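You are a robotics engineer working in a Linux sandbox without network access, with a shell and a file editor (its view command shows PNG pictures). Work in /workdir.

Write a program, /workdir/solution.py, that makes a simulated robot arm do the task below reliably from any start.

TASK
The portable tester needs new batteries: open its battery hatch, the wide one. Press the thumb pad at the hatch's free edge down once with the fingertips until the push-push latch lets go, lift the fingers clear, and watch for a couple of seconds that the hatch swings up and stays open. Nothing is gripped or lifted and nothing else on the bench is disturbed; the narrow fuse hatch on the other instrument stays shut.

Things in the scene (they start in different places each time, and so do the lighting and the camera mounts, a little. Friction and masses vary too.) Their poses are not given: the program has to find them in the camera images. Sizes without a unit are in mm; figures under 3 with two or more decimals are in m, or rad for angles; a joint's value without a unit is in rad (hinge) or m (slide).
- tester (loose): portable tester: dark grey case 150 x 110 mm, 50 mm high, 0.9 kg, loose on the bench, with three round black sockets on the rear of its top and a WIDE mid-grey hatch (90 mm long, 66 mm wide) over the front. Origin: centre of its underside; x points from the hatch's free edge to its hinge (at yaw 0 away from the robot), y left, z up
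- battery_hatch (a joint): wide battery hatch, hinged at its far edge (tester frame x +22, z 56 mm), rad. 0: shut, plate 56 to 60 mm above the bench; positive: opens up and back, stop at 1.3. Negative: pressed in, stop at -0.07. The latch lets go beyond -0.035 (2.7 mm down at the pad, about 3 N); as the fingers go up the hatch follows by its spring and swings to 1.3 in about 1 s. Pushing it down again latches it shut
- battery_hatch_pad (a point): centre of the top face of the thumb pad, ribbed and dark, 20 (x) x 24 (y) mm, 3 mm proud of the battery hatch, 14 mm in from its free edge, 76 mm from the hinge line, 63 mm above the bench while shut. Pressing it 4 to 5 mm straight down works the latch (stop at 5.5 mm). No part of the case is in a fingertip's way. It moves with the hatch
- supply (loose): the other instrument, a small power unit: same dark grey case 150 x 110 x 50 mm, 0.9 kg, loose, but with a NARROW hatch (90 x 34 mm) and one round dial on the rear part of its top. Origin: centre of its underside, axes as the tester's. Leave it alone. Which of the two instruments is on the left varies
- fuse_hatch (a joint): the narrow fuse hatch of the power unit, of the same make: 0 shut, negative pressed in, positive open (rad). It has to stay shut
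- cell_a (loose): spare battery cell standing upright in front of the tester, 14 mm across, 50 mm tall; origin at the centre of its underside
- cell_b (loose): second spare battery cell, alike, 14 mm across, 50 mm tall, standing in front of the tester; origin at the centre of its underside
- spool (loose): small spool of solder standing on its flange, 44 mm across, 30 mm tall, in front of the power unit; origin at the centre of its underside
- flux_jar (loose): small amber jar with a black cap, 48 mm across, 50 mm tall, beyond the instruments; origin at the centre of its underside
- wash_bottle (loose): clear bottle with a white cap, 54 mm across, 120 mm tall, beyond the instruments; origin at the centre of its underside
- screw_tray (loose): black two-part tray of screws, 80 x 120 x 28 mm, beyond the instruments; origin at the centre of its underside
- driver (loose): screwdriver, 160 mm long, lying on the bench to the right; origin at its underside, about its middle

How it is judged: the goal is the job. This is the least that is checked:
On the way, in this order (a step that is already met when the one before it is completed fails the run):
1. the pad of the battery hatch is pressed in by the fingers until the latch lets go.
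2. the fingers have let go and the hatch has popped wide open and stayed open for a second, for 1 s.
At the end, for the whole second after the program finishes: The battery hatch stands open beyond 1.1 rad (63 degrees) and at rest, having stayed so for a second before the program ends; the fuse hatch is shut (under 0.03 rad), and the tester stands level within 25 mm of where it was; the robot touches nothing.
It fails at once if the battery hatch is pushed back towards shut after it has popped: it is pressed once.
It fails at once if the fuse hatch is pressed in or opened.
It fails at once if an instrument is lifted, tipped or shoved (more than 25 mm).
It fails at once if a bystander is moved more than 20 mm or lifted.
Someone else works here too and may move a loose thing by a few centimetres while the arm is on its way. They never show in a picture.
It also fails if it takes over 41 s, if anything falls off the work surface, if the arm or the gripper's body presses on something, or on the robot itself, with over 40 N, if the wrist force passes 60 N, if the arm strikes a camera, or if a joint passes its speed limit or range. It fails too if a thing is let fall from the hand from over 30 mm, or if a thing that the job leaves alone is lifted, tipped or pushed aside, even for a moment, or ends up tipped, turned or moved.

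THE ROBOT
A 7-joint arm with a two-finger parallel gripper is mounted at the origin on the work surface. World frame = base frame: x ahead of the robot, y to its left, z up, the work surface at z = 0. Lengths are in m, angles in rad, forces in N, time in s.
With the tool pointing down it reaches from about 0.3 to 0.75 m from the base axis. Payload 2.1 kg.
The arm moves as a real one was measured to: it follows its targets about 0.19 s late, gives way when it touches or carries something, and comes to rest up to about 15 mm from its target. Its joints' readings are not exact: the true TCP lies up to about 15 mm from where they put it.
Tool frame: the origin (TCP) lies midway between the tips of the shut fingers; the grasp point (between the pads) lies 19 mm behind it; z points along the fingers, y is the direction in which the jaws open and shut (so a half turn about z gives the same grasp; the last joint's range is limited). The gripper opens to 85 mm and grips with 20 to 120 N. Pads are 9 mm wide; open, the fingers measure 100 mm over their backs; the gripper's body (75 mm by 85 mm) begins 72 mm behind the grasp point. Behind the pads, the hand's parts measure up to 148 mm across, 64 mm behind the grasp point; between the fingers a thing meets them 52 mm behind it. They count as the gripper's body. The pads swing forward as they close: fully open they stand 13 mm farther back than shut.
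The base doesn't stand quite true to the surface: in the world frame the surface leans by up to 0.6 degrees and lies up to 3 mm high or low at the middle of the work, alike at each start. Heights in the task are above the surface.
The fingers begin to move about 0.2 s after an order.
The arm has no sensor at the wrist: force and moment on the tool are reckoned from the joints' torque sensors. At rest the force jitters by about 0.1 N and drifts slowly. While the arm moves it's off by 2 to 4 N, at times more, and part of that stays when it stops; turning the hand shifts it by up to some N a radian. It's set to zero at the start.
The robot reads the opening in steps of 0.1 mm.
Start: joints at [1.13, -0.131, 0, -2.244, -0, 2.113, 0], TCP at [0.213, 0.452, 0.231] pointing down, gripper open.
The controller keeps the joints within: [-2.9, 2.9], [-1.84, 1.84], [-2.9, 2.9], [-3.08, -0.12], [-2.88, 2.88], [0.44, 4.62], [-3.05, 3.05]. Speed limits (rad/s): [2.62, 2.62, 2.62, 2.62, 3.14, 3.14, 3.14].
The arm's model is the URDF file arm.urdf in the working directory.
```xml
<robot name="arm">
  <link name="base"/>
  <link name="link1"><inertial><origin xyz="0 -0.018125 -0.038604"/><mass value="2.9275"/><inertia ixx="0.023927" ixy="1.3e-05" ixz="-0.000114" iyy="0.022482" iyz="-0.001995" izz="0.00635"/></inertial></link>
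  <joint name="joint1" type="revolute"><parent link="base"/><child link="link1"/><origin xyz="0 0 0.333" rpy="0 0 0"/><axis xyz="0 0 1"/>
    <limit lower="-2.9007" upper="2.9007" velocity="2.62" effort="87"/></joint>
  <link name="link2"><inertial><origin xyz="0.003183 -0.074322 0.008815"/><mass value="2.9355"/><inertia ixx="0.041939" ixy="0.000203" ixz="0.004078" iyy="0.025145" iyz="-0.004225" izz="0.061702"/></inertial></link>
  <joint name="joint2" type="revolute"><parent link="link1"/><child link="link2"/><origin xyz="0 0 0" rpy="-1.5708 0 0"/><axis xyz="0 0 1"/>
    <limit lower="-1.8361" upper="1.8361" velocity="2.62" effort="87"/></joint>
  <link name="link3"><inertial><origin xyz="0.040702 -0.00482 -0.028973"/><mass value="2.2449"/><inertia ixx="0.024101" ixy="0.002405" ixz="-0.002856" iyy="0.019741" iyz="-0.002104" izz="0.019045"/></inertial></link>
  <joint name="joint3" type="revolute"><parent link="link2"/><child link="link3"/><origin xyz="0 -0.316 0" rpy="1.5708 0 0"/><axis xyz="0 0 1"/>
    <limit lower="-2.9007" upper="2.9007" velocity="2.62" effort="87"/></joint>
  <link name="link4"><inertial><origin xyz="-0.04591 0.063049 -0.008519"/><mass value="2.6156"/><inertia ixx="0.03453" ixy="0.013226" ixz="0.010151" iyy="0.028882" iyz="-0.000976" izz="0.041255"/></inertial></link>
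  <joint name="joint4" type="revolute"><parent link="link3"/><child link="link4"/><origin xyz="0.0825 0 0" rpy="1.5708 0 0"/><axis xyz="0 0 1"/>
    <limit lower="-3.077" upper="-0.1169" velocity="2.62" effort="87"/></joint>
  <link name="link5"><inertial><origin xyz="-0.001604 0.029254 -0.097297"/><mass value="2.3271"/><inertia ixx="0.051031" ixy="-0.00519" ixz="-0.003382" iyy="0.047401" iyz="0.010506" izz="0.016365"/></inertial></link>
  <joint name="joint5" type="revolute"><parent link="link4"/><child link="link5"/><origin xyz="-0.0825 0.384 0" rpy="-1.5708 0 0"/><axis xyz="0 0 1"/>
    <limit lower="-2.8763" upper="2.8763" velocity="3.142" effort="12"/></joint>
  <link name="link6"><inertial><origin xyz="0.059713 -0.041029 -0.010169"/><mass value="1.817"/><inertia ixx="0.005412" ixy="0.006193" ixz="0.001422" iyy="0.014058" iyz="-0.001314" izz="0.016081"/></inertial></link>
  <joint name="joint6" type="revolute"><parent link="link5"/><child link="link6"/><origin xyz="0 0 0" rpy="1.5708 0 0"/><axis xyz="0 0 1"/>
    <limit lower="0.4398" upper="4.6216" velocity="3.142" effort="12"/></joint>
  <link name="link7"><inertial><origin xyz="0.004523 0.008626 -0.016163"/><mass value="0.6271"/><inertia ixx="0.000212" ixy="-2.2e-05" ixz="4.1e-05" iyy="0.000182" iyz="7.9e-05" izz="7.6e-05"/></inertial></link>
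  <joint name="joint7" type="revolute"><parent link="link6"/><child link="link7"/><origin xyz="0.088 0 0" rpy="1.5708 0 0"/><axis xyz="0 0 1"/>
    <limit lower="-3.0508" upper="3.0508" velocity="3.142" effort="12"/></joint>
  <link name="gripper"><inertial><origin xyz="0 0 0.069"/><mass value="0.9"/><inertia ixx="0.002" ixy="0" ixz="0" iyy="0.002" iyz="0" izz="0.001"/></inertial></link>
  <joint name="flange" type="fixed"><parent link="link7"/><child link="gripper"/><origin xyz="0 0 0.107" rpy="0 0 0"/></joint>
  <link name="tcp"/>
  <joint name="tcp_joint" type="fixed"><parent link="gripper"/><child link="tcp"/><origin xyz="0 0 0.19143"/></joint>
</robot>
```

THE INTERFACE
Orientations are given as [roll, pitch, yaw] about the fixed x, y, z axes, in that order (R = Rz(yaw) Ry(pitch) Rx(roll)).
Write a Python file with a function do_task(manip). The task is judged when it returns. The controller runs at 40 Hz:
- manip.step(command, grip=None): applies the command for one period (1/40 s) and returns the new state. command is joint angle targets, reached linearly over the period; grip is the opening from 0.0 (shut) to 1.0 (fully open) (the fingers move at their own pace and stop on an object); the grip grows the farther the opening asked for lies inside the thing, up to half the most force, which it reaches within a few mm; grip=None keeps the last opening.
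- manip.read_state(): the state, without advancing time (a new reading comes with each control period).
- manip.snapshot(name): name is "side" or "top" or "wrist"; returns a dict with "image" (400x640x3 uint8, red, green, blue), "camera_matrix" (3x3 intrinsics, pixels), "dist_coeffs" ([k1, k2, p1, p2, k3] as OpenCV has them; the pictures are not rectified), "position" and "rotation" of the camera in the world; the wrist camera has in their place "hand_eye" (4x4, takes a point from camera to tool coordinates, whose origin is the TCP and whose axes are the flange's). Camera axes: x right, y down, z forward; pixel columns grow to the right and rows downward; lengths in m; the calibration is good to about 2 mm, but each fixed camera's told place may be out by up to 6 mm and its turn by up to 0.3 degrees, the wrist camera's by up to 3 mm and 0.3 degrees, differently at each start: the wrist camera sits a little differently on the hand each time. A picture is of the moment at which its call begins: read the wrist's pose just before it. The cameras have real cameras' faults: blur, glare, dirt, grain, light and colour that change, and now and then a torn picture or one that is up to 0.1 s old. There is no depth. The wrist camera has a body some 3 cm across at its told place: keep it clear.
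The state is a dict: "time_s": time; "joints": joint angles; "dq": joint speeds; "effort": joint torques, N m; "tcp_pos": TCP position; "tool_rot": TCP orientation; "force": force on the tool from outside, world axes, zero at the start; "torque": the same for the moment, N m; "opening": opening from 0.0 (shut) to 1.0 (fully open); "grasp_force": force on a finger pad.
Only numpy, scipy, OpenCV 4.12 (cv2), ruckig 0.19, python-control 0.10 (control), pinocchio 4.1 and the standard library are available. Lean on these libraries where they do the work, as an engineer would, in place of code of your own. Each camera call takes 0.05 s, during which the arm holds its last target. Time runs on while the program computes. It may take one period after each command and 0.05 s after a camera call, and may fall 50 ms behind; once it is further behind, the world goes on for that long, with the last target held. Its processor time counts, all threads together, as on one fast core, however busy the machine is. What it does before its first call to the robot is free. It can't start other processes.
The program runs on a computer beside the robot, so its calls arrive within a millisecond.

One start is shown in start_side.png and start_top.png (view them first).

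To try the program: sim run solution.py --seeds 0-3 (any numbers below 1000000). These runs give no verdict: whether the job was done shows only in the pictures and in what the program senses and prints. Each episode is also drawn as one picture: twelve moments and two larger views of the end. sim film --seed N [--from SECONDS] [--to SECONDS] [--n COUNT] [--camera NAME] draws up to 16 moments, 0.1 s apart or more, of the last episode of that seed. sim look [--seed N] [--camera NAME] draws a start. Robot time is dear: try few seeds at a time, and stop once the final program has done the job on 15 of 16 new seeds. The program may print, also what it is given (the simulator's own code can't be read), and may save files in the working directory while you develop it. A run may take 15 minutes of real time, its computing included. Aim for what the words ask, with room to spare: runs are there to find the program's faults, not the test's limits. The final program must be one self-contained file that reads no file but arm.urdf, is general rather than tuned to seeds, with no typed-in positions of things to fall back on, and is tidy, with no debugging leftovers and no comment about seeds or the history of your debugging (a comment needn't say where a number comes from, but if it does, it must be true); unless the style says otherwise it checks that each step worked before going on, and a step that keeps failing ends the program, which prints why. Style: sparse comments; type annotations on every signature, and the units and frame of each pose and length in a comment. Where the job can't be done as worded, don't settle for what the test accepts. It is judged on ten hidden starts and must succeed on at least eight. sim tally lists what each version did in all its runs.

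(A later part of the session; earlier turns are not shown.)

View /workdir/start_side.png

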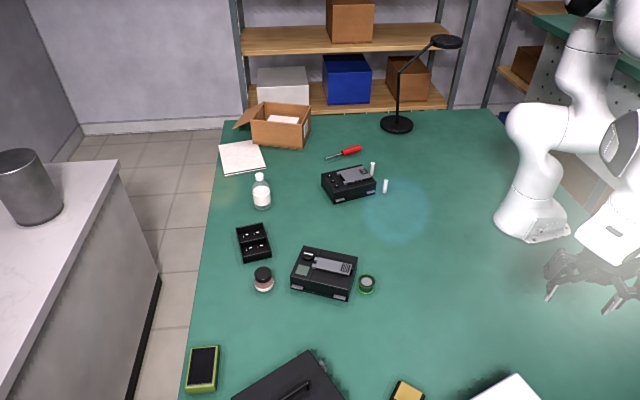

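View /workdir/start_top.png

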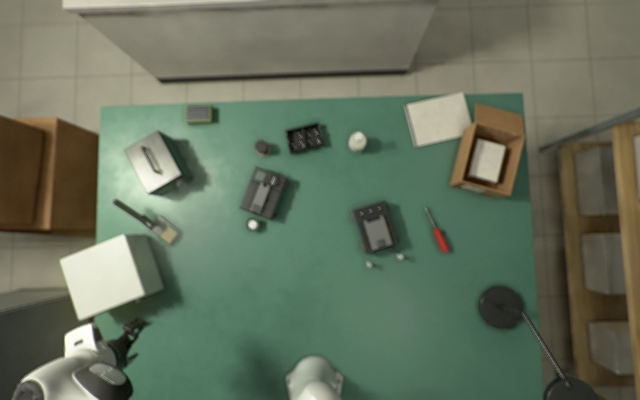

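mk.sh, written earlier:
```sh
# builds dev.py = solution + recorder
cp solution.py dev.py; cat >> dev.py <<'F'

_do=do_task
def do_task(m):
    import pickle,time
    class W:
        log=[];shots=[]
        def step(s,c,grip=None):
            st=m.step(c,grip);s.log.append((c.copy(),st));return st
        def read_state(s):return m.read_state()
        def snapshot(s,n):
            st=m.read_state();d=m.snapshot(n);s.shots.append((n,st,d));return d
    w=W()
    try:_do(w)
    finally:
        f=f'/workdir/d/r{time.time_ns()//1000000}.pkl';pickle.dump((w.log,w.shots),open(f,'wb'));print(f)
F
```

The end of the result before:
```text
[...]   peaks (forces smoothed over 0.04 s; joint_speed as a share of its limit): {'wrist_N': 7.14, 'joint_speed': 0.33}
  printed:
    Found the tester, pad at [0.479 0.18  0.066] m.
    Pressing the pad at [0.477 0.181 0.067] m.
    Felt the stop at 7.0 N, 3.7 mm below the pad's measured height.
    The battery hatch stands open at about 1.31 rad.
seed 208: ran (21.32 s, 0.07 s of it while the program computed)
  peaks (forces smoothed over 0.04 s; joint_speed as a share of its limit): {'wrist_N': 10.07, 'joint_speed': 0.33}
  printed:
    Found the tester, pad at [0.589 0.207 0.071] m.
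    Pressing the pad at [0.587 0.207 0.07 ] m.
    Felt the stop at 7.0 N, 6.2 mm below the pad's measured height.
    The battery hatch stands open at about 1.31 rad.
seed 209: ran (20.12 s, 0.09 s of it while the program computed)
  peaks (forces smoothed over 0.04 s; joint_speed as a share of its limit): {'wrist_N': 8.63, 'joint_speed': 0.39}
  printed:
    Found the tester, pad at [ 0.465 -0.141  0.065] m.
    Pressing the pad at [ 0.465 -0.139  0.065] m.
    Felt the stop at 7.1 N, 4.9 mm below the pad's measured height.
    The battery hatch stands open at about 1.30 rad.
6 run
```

```bash
cd /workdir; sim run solution.py --seeds 210-215 | grep -v drawn; python3 - <<'E'
import cv2,numpy as np,glob
for n,rg in enumerate((range(200,208),range(208,216))):
    T=[]
    for s in rg:
        im=cv2.imread(glob.glob(f'pics/film_*_{s}.png')[0])
        a=cv2.resize(im[60:200,85:245],(300,262),interpolation=cv2.INTER_CUBIC);b=cv2.resize(im[510:650,985:1145],(300,262),interpolation=cv2.INTER_CUBIC)
        c=cv2.resize(im[675:1125,:600],(350,262));r=np.hstack([a,b,c]);cv2.putText(r,str(s),(3,20),0,.7,(0,0,255),2);T.append(r)
    cv2.imwrite(f'm{n}.png',np.vstack([np.hstack(T[k:k+2]) for k in range(0,8,2)]))
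E
sim tally
```

View /workdir/m0.png

View /workdir/m1.png

```text
seed 210: ran (19.55 s, 0.12 s of it while the program computed)
  peaks (forces smoothed over 0.04 s; joint_speed as a share of its limit): {'wrist_N': 6.38, 'joint_speed': 0.44}
  printed:
    Found the tester, pad at [ 0.437 -0.197  0.064] m.
    Pressing the pad at [ 0.438 -0.195  0.064] m.
    Felt the stop at 7.0 N, 3.5 mm below the pad's measured height.
    The battery hatch stands open at about 1.29 rad.
seed 211: ran (20.01 s, 0.16 s of it while the program computed)
  peaks (forces smoothed over 0.04 s; joint_speed as a share of its limit): {'wrist_N': 8.58, 'joint_speed': 0.35}
  printed:
    Found the tester, pad at [0.508 0.163 0.069] m.
    Pressing the pad at [0.506 0.164 0.069] m.
    Felt the stop at 7.1 N, 5.7 mm below the pad's measured height.
    The battery hatch stands open at about 1.31 rad.
seed 212: ran (19.86 s, 0.11 s of it while the program computed)
  peaks (forces smoothed over 0.04 s; joint_speed as a share of its limit): {'wrist_N': 5.93, 'joint_speed': 0.43}
  printed:
    Found the tester, pad at [ 0.467 -0.261  0.066] m.
    Pressing the pad at [ 0.467 -0.26   0.066] m.
    Felt the stop at 7.3 N, 5.4 mm below the pad's measured height.
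    The battery hatch stands open at about 1.27 rad.
seed 213: ran (20.52 s, 0.17 s of it while the program computed)
  peaks (forces smoothed over 0.04 s; joint_speed as a share of its limit): {'wrist_N': 10.39, 'joint_speed': 0.43}
  printed:
    Found the tester, pad at [ 0.498 -0.151  0.064] m.
    Pressing the pad at [ 0.498 -0.15   0.066] m.
    Felt the stop at 7.1 N, 5.4 mm below the pad's measured height.
    The battery hatch stands open at about 1.32 rad.
seed 214: ran (19.22 s, 0.17 s of it while the program computed)
  peaks (forces smoothed over 0.04 s; joint_speed as a share of its limit): {'wrist_N': 8.98, 'joint_speed': 0.45}
  printed:
    Found the tester, pad at [0.457 0.155 0.067] m.
    Pressing the pad at [0.456 0.155 0.066] m.
    Felt the stop at 7.0 N, 3.8 mm below the pad's measured height.
    The battery hatch stands open at about 1.33 rad.
seed 215: ran (19.37 s, 0.12 s of it while the program computed)
  peaks (forces smoothed over 0.04 s; joint_speed as a share of its limit): {'wrist_N': 6.47, 'joint_speed': 0.39}
  printed:
    Found the tester, pad at [0.588 0.109 0.066] m.
    Pressing the pad at [0.586 0.11  0.066] m.
    Felt the stop at 7.1 N, 2.1 mm below the pad's measured height.
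    The battery hatch stands open at about 1.34 rad.
6 run
version 1, p0.py: 1 runs, on seeds 1; peak wrist force 0 N, highest fall 0 mm, largest shift of a thing to be left alone 0 mm
version 2, p1.py: 1 runs, on seeds 1; peak wrist force 1 N, highest fall 0 mm, largest shift of a thing to be left alone 0 mm
version 3, dev.py: 1 runs, on seeds 2; peak wrist force 6 N, highest fall 0 mm, largest shift of a thing to be left alone 2 mm
version 4, dev.py: 4 runs, on seeds 3-6; peak wrist force 10 N, highest fall 0 mm, largest shift of a thing to be left alone 2 mm
version 5, fault.py: 2 runs, on seeds 7-8; peak wrist force 9 N, highest fall 0 mm, largest shift of a thing to be left alone 0 mm
version 6, solution.py: 4 runs, on seeds 100-103; peak wrist force 10 N, highest fall 0 mm, largest shift of a thing to be left alone 2 mm
version 7, solution.py as it stands: 16 runs, on seeds 200-215; peak wrist force 10 N, highest fall 0 mm, largest shift of a thing to be left alone 2 mm
```

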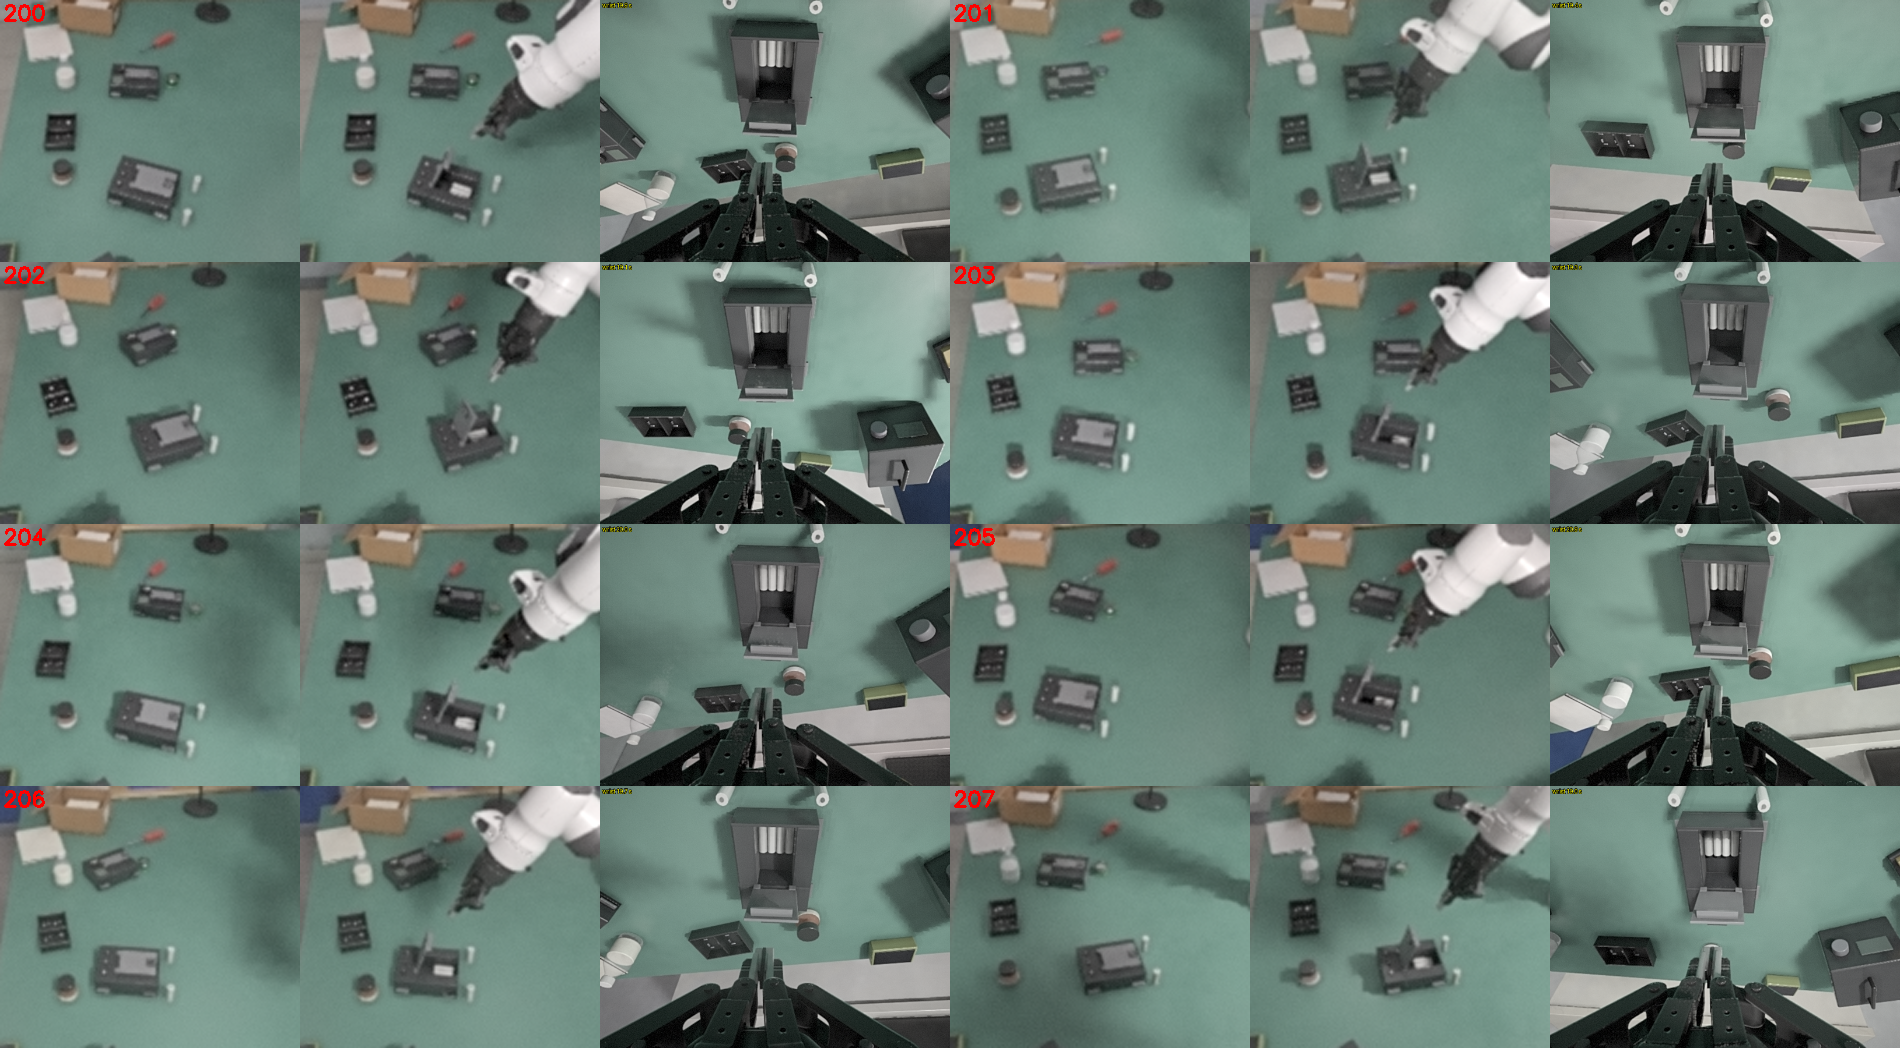

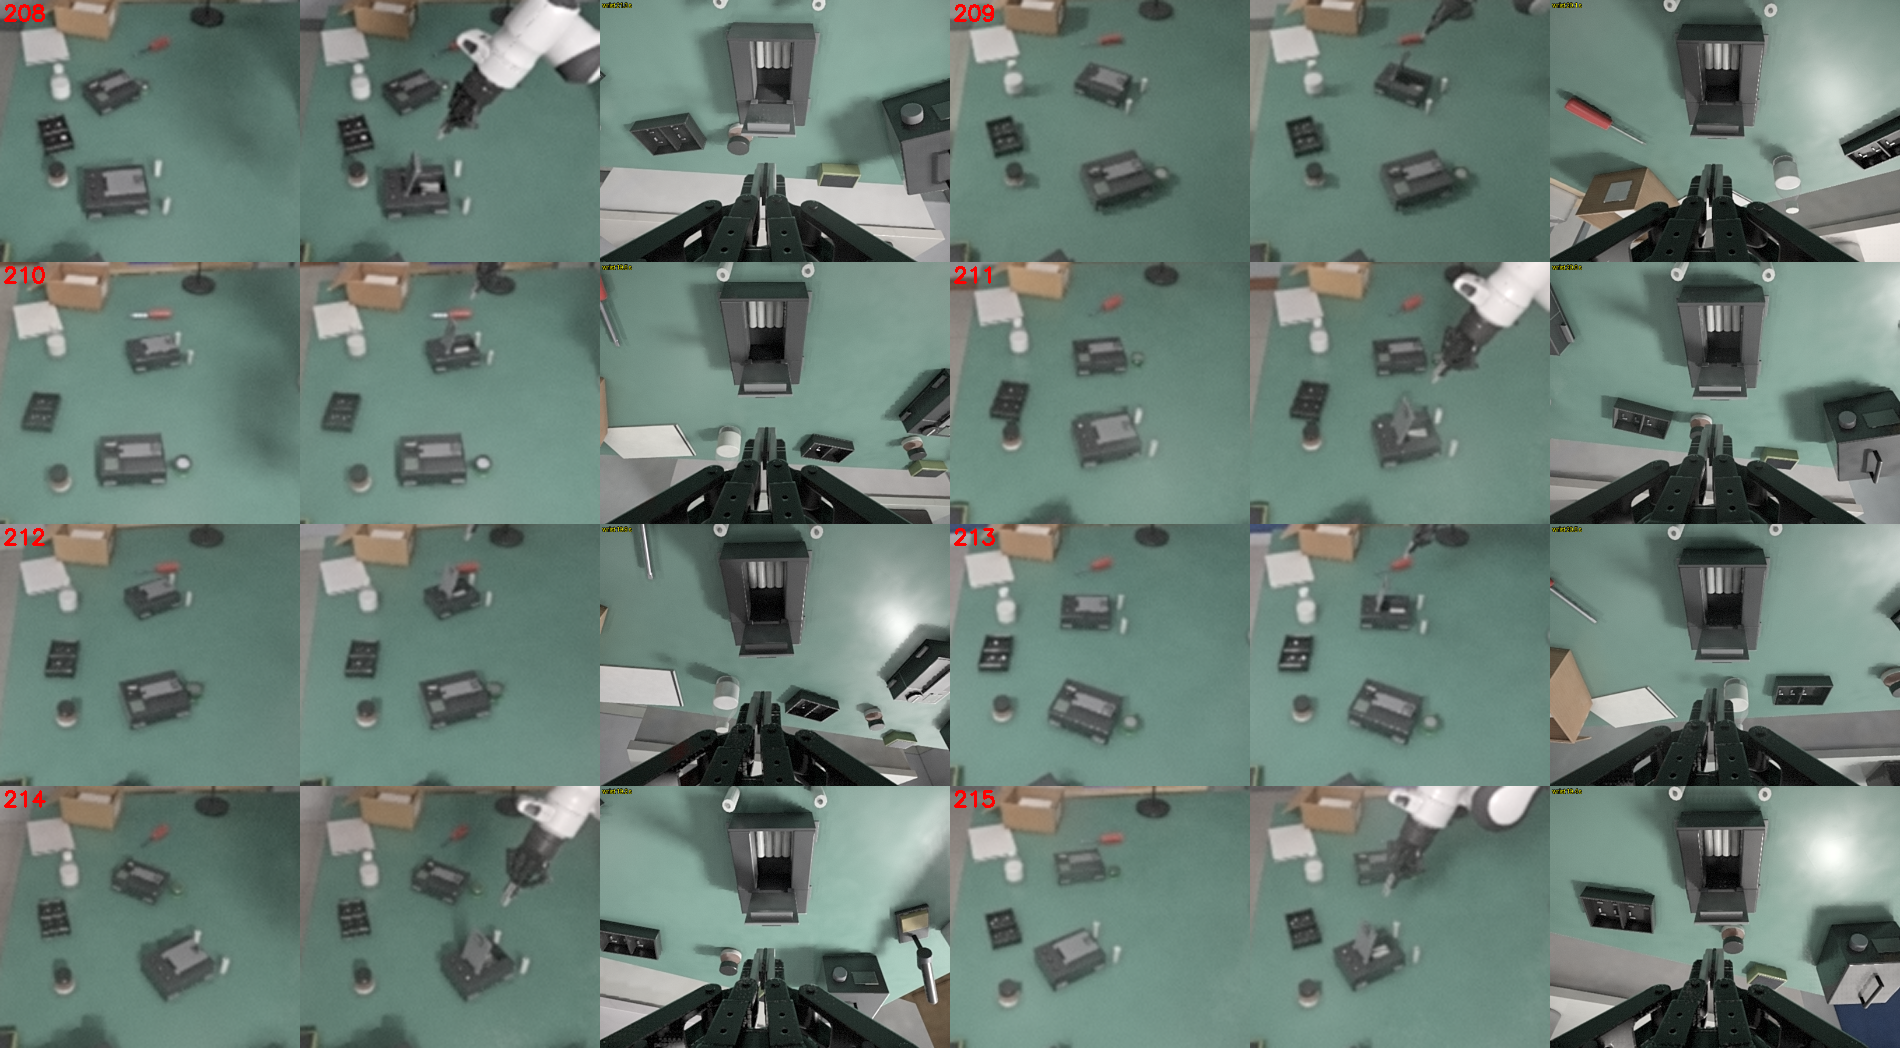

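```bash
cd /workdir; for s in 2 200 205 213; do sim film --seed $s --from 0 --to 19 --n 4 --camera side; done; python3 - <<'E'
import cv2,numpy as np,glob,os
R=[]
for s in (2,200,205,213):
    im=cv2.imread(max(glob.glob(f'pics/part_*_{s}.png'),key=os.path.getmtime));print(im.shape)
    w=300;a=im[:225,:w].astype('f4');b=im[:225,3*w:4*w].astype('f4')
    d=np.clip(128+6*(b-a),0,255);R.append(cv2.resize(np.hstack([a[40:200,70:250],d[40:200,70:250]]).astype('u1'),None,fx=2.5,fy=2.5))
cv2.imwrite('m.png',np.vstack([np.hstack(R[:2]),np.hstack(R[2:])]))
E
```

View /workdir/m.png

```text
picture: /workdir/pics/part_4_2.png
picture: /workdir/pics/part_5_200.png
picture: /workdir/pics/part_6_205.png
picture: /workdir/pics/part_7_213.png
(900, 1200, 3)
(900, 1200, 3)
(900, 1200, 3)
(900, 1200, 3)
```

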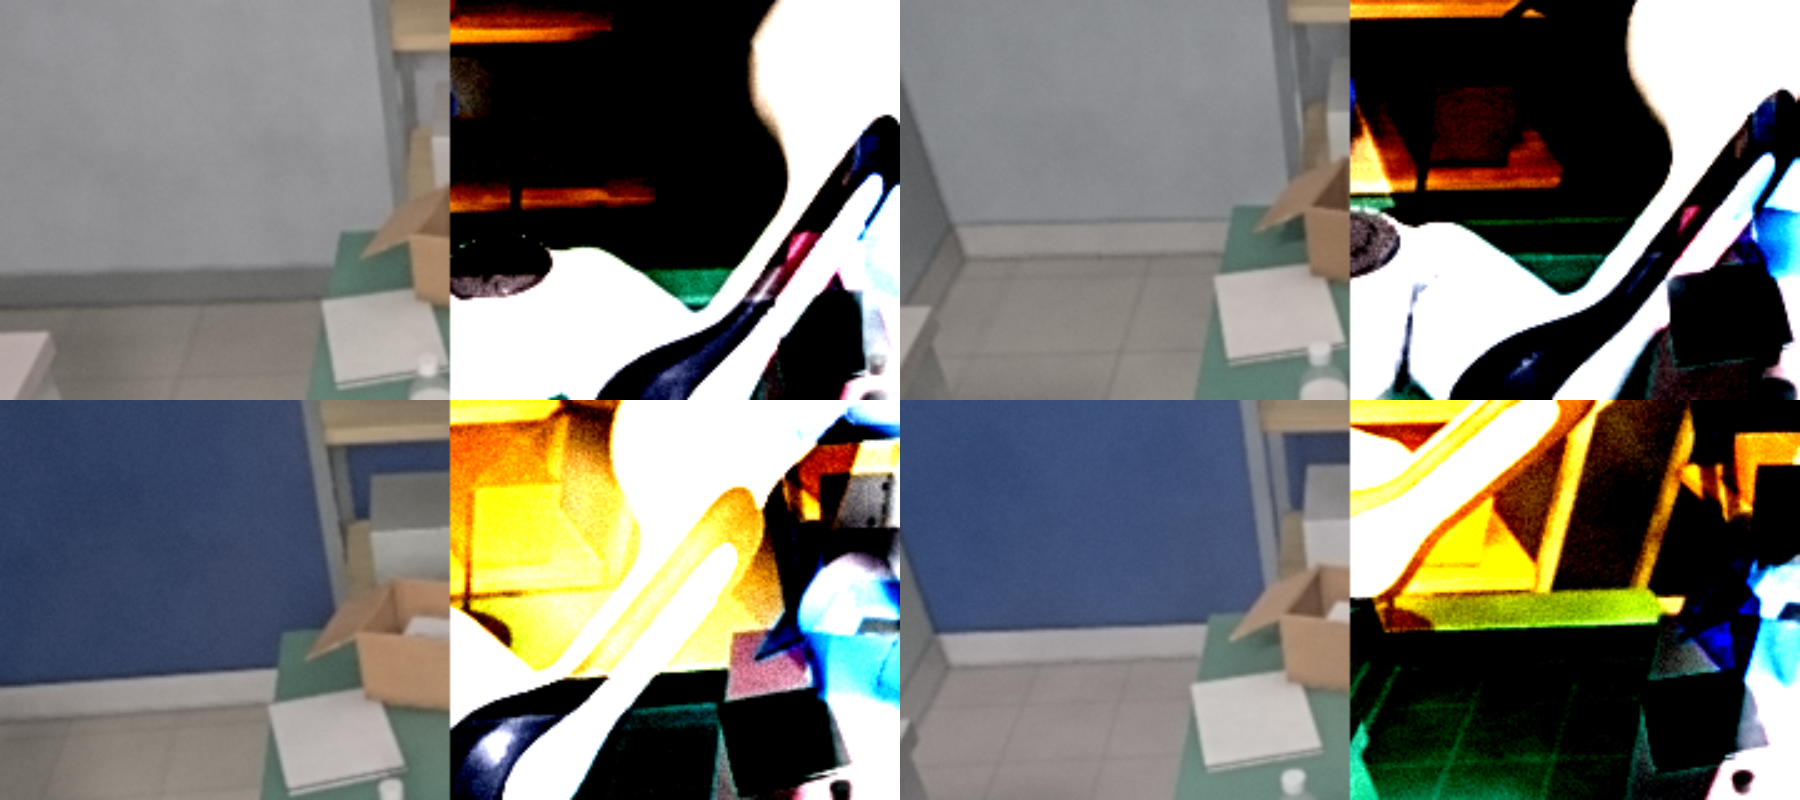

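```bash
cd /workdir; python3 - <<'E'
import cv2,numpy as np,glob,os
R=[]
for s in (2,200,205,213):
    im=cv2.imread(max(glob.glob(f'pics/part_*_{s}.png'),key=os.path.getmtime))
    a=im[:450,:600].astype('f4');b=im[450:,600:].astype('f4')
    d=np.clip(128+4*(b-a),0,255);R.append(cv2.resize(np.hstack([a[130:390,190:450],d[130:390,190:450]]).astype('u1'),None,fx=1.8,fy=1.8))
cv2.imwrite('m.png',np.vstack([np.hstack(R[:2]),np.hstack(R[2:])]))
E
```

View /workdir/m.png

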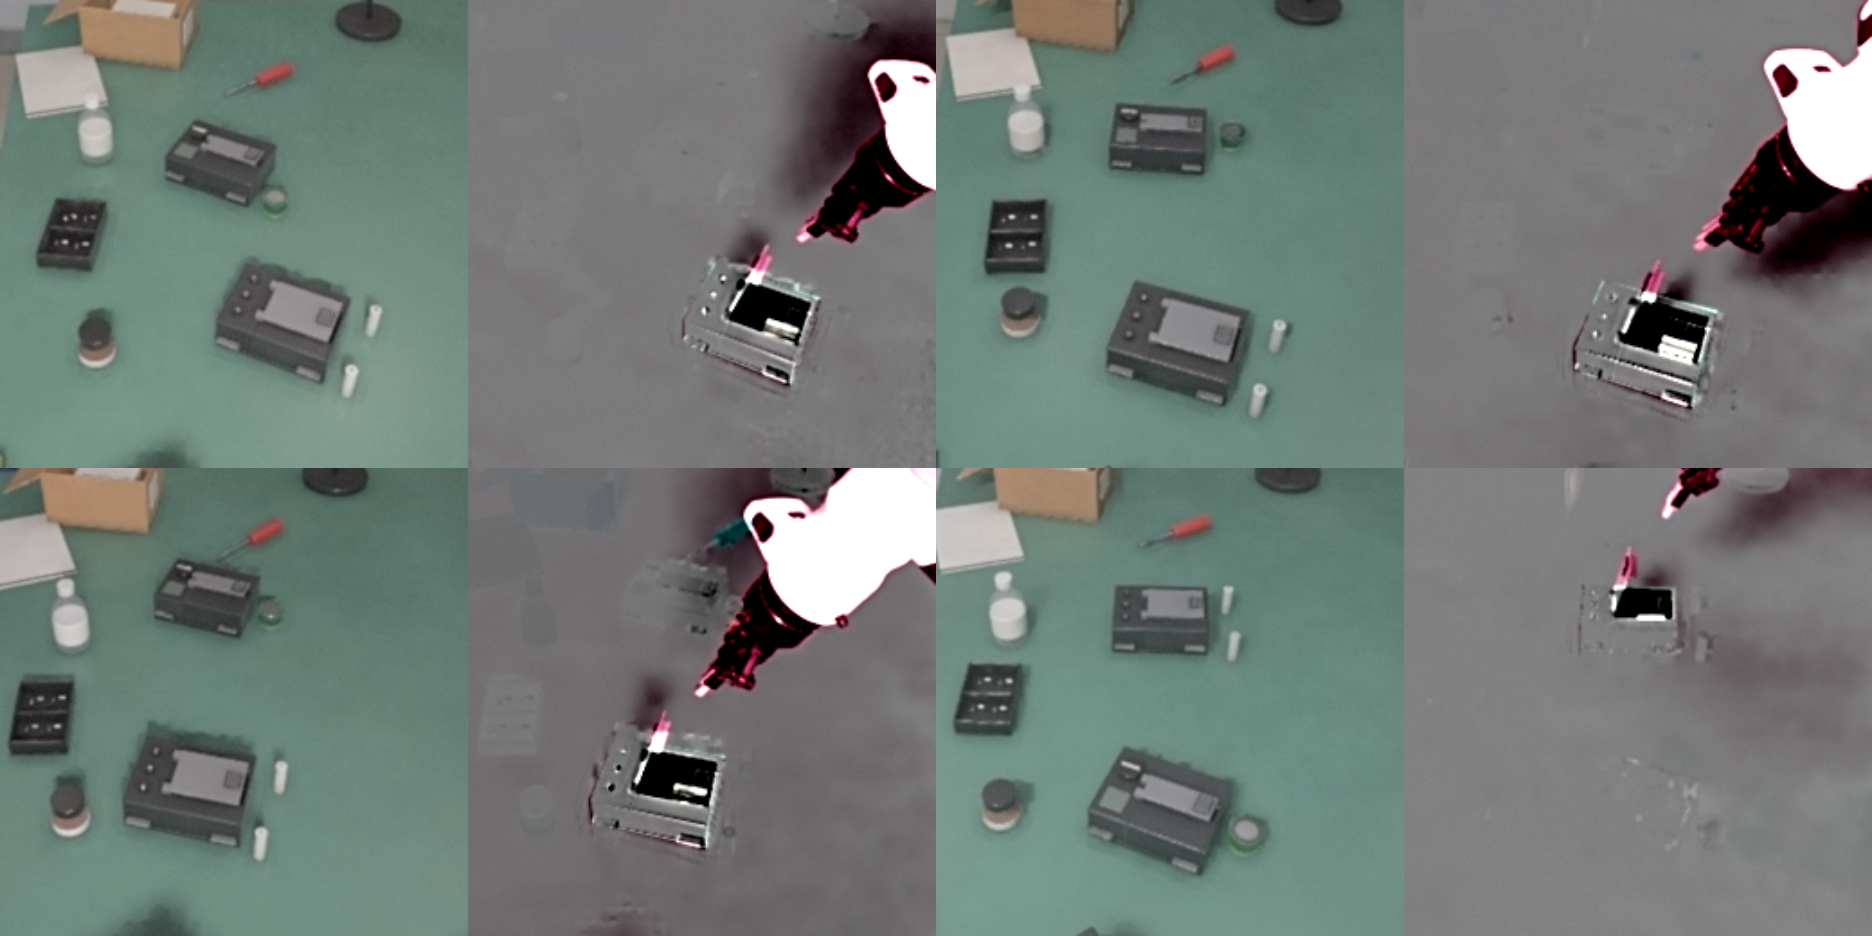

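```bash
cd /workdir; rm -rf d __pycache__ a.py h.py o.py t.py v.py z.py sh.py lib.py p0.py p1.py dev.py fault.py mk.sh run4.txt runf.txt m.png m0.png m1.png; ls; sim tally | tail -1
```

```text
arm.urdf
pics
solution.py
start_side.png
start_top.png
version 7, solution.py as it stands: 16 runs, on seeds 200-215; peak wrist force 10 N, highest fall 0 mm, largest shift of a thing to be left alone 2 mm
```

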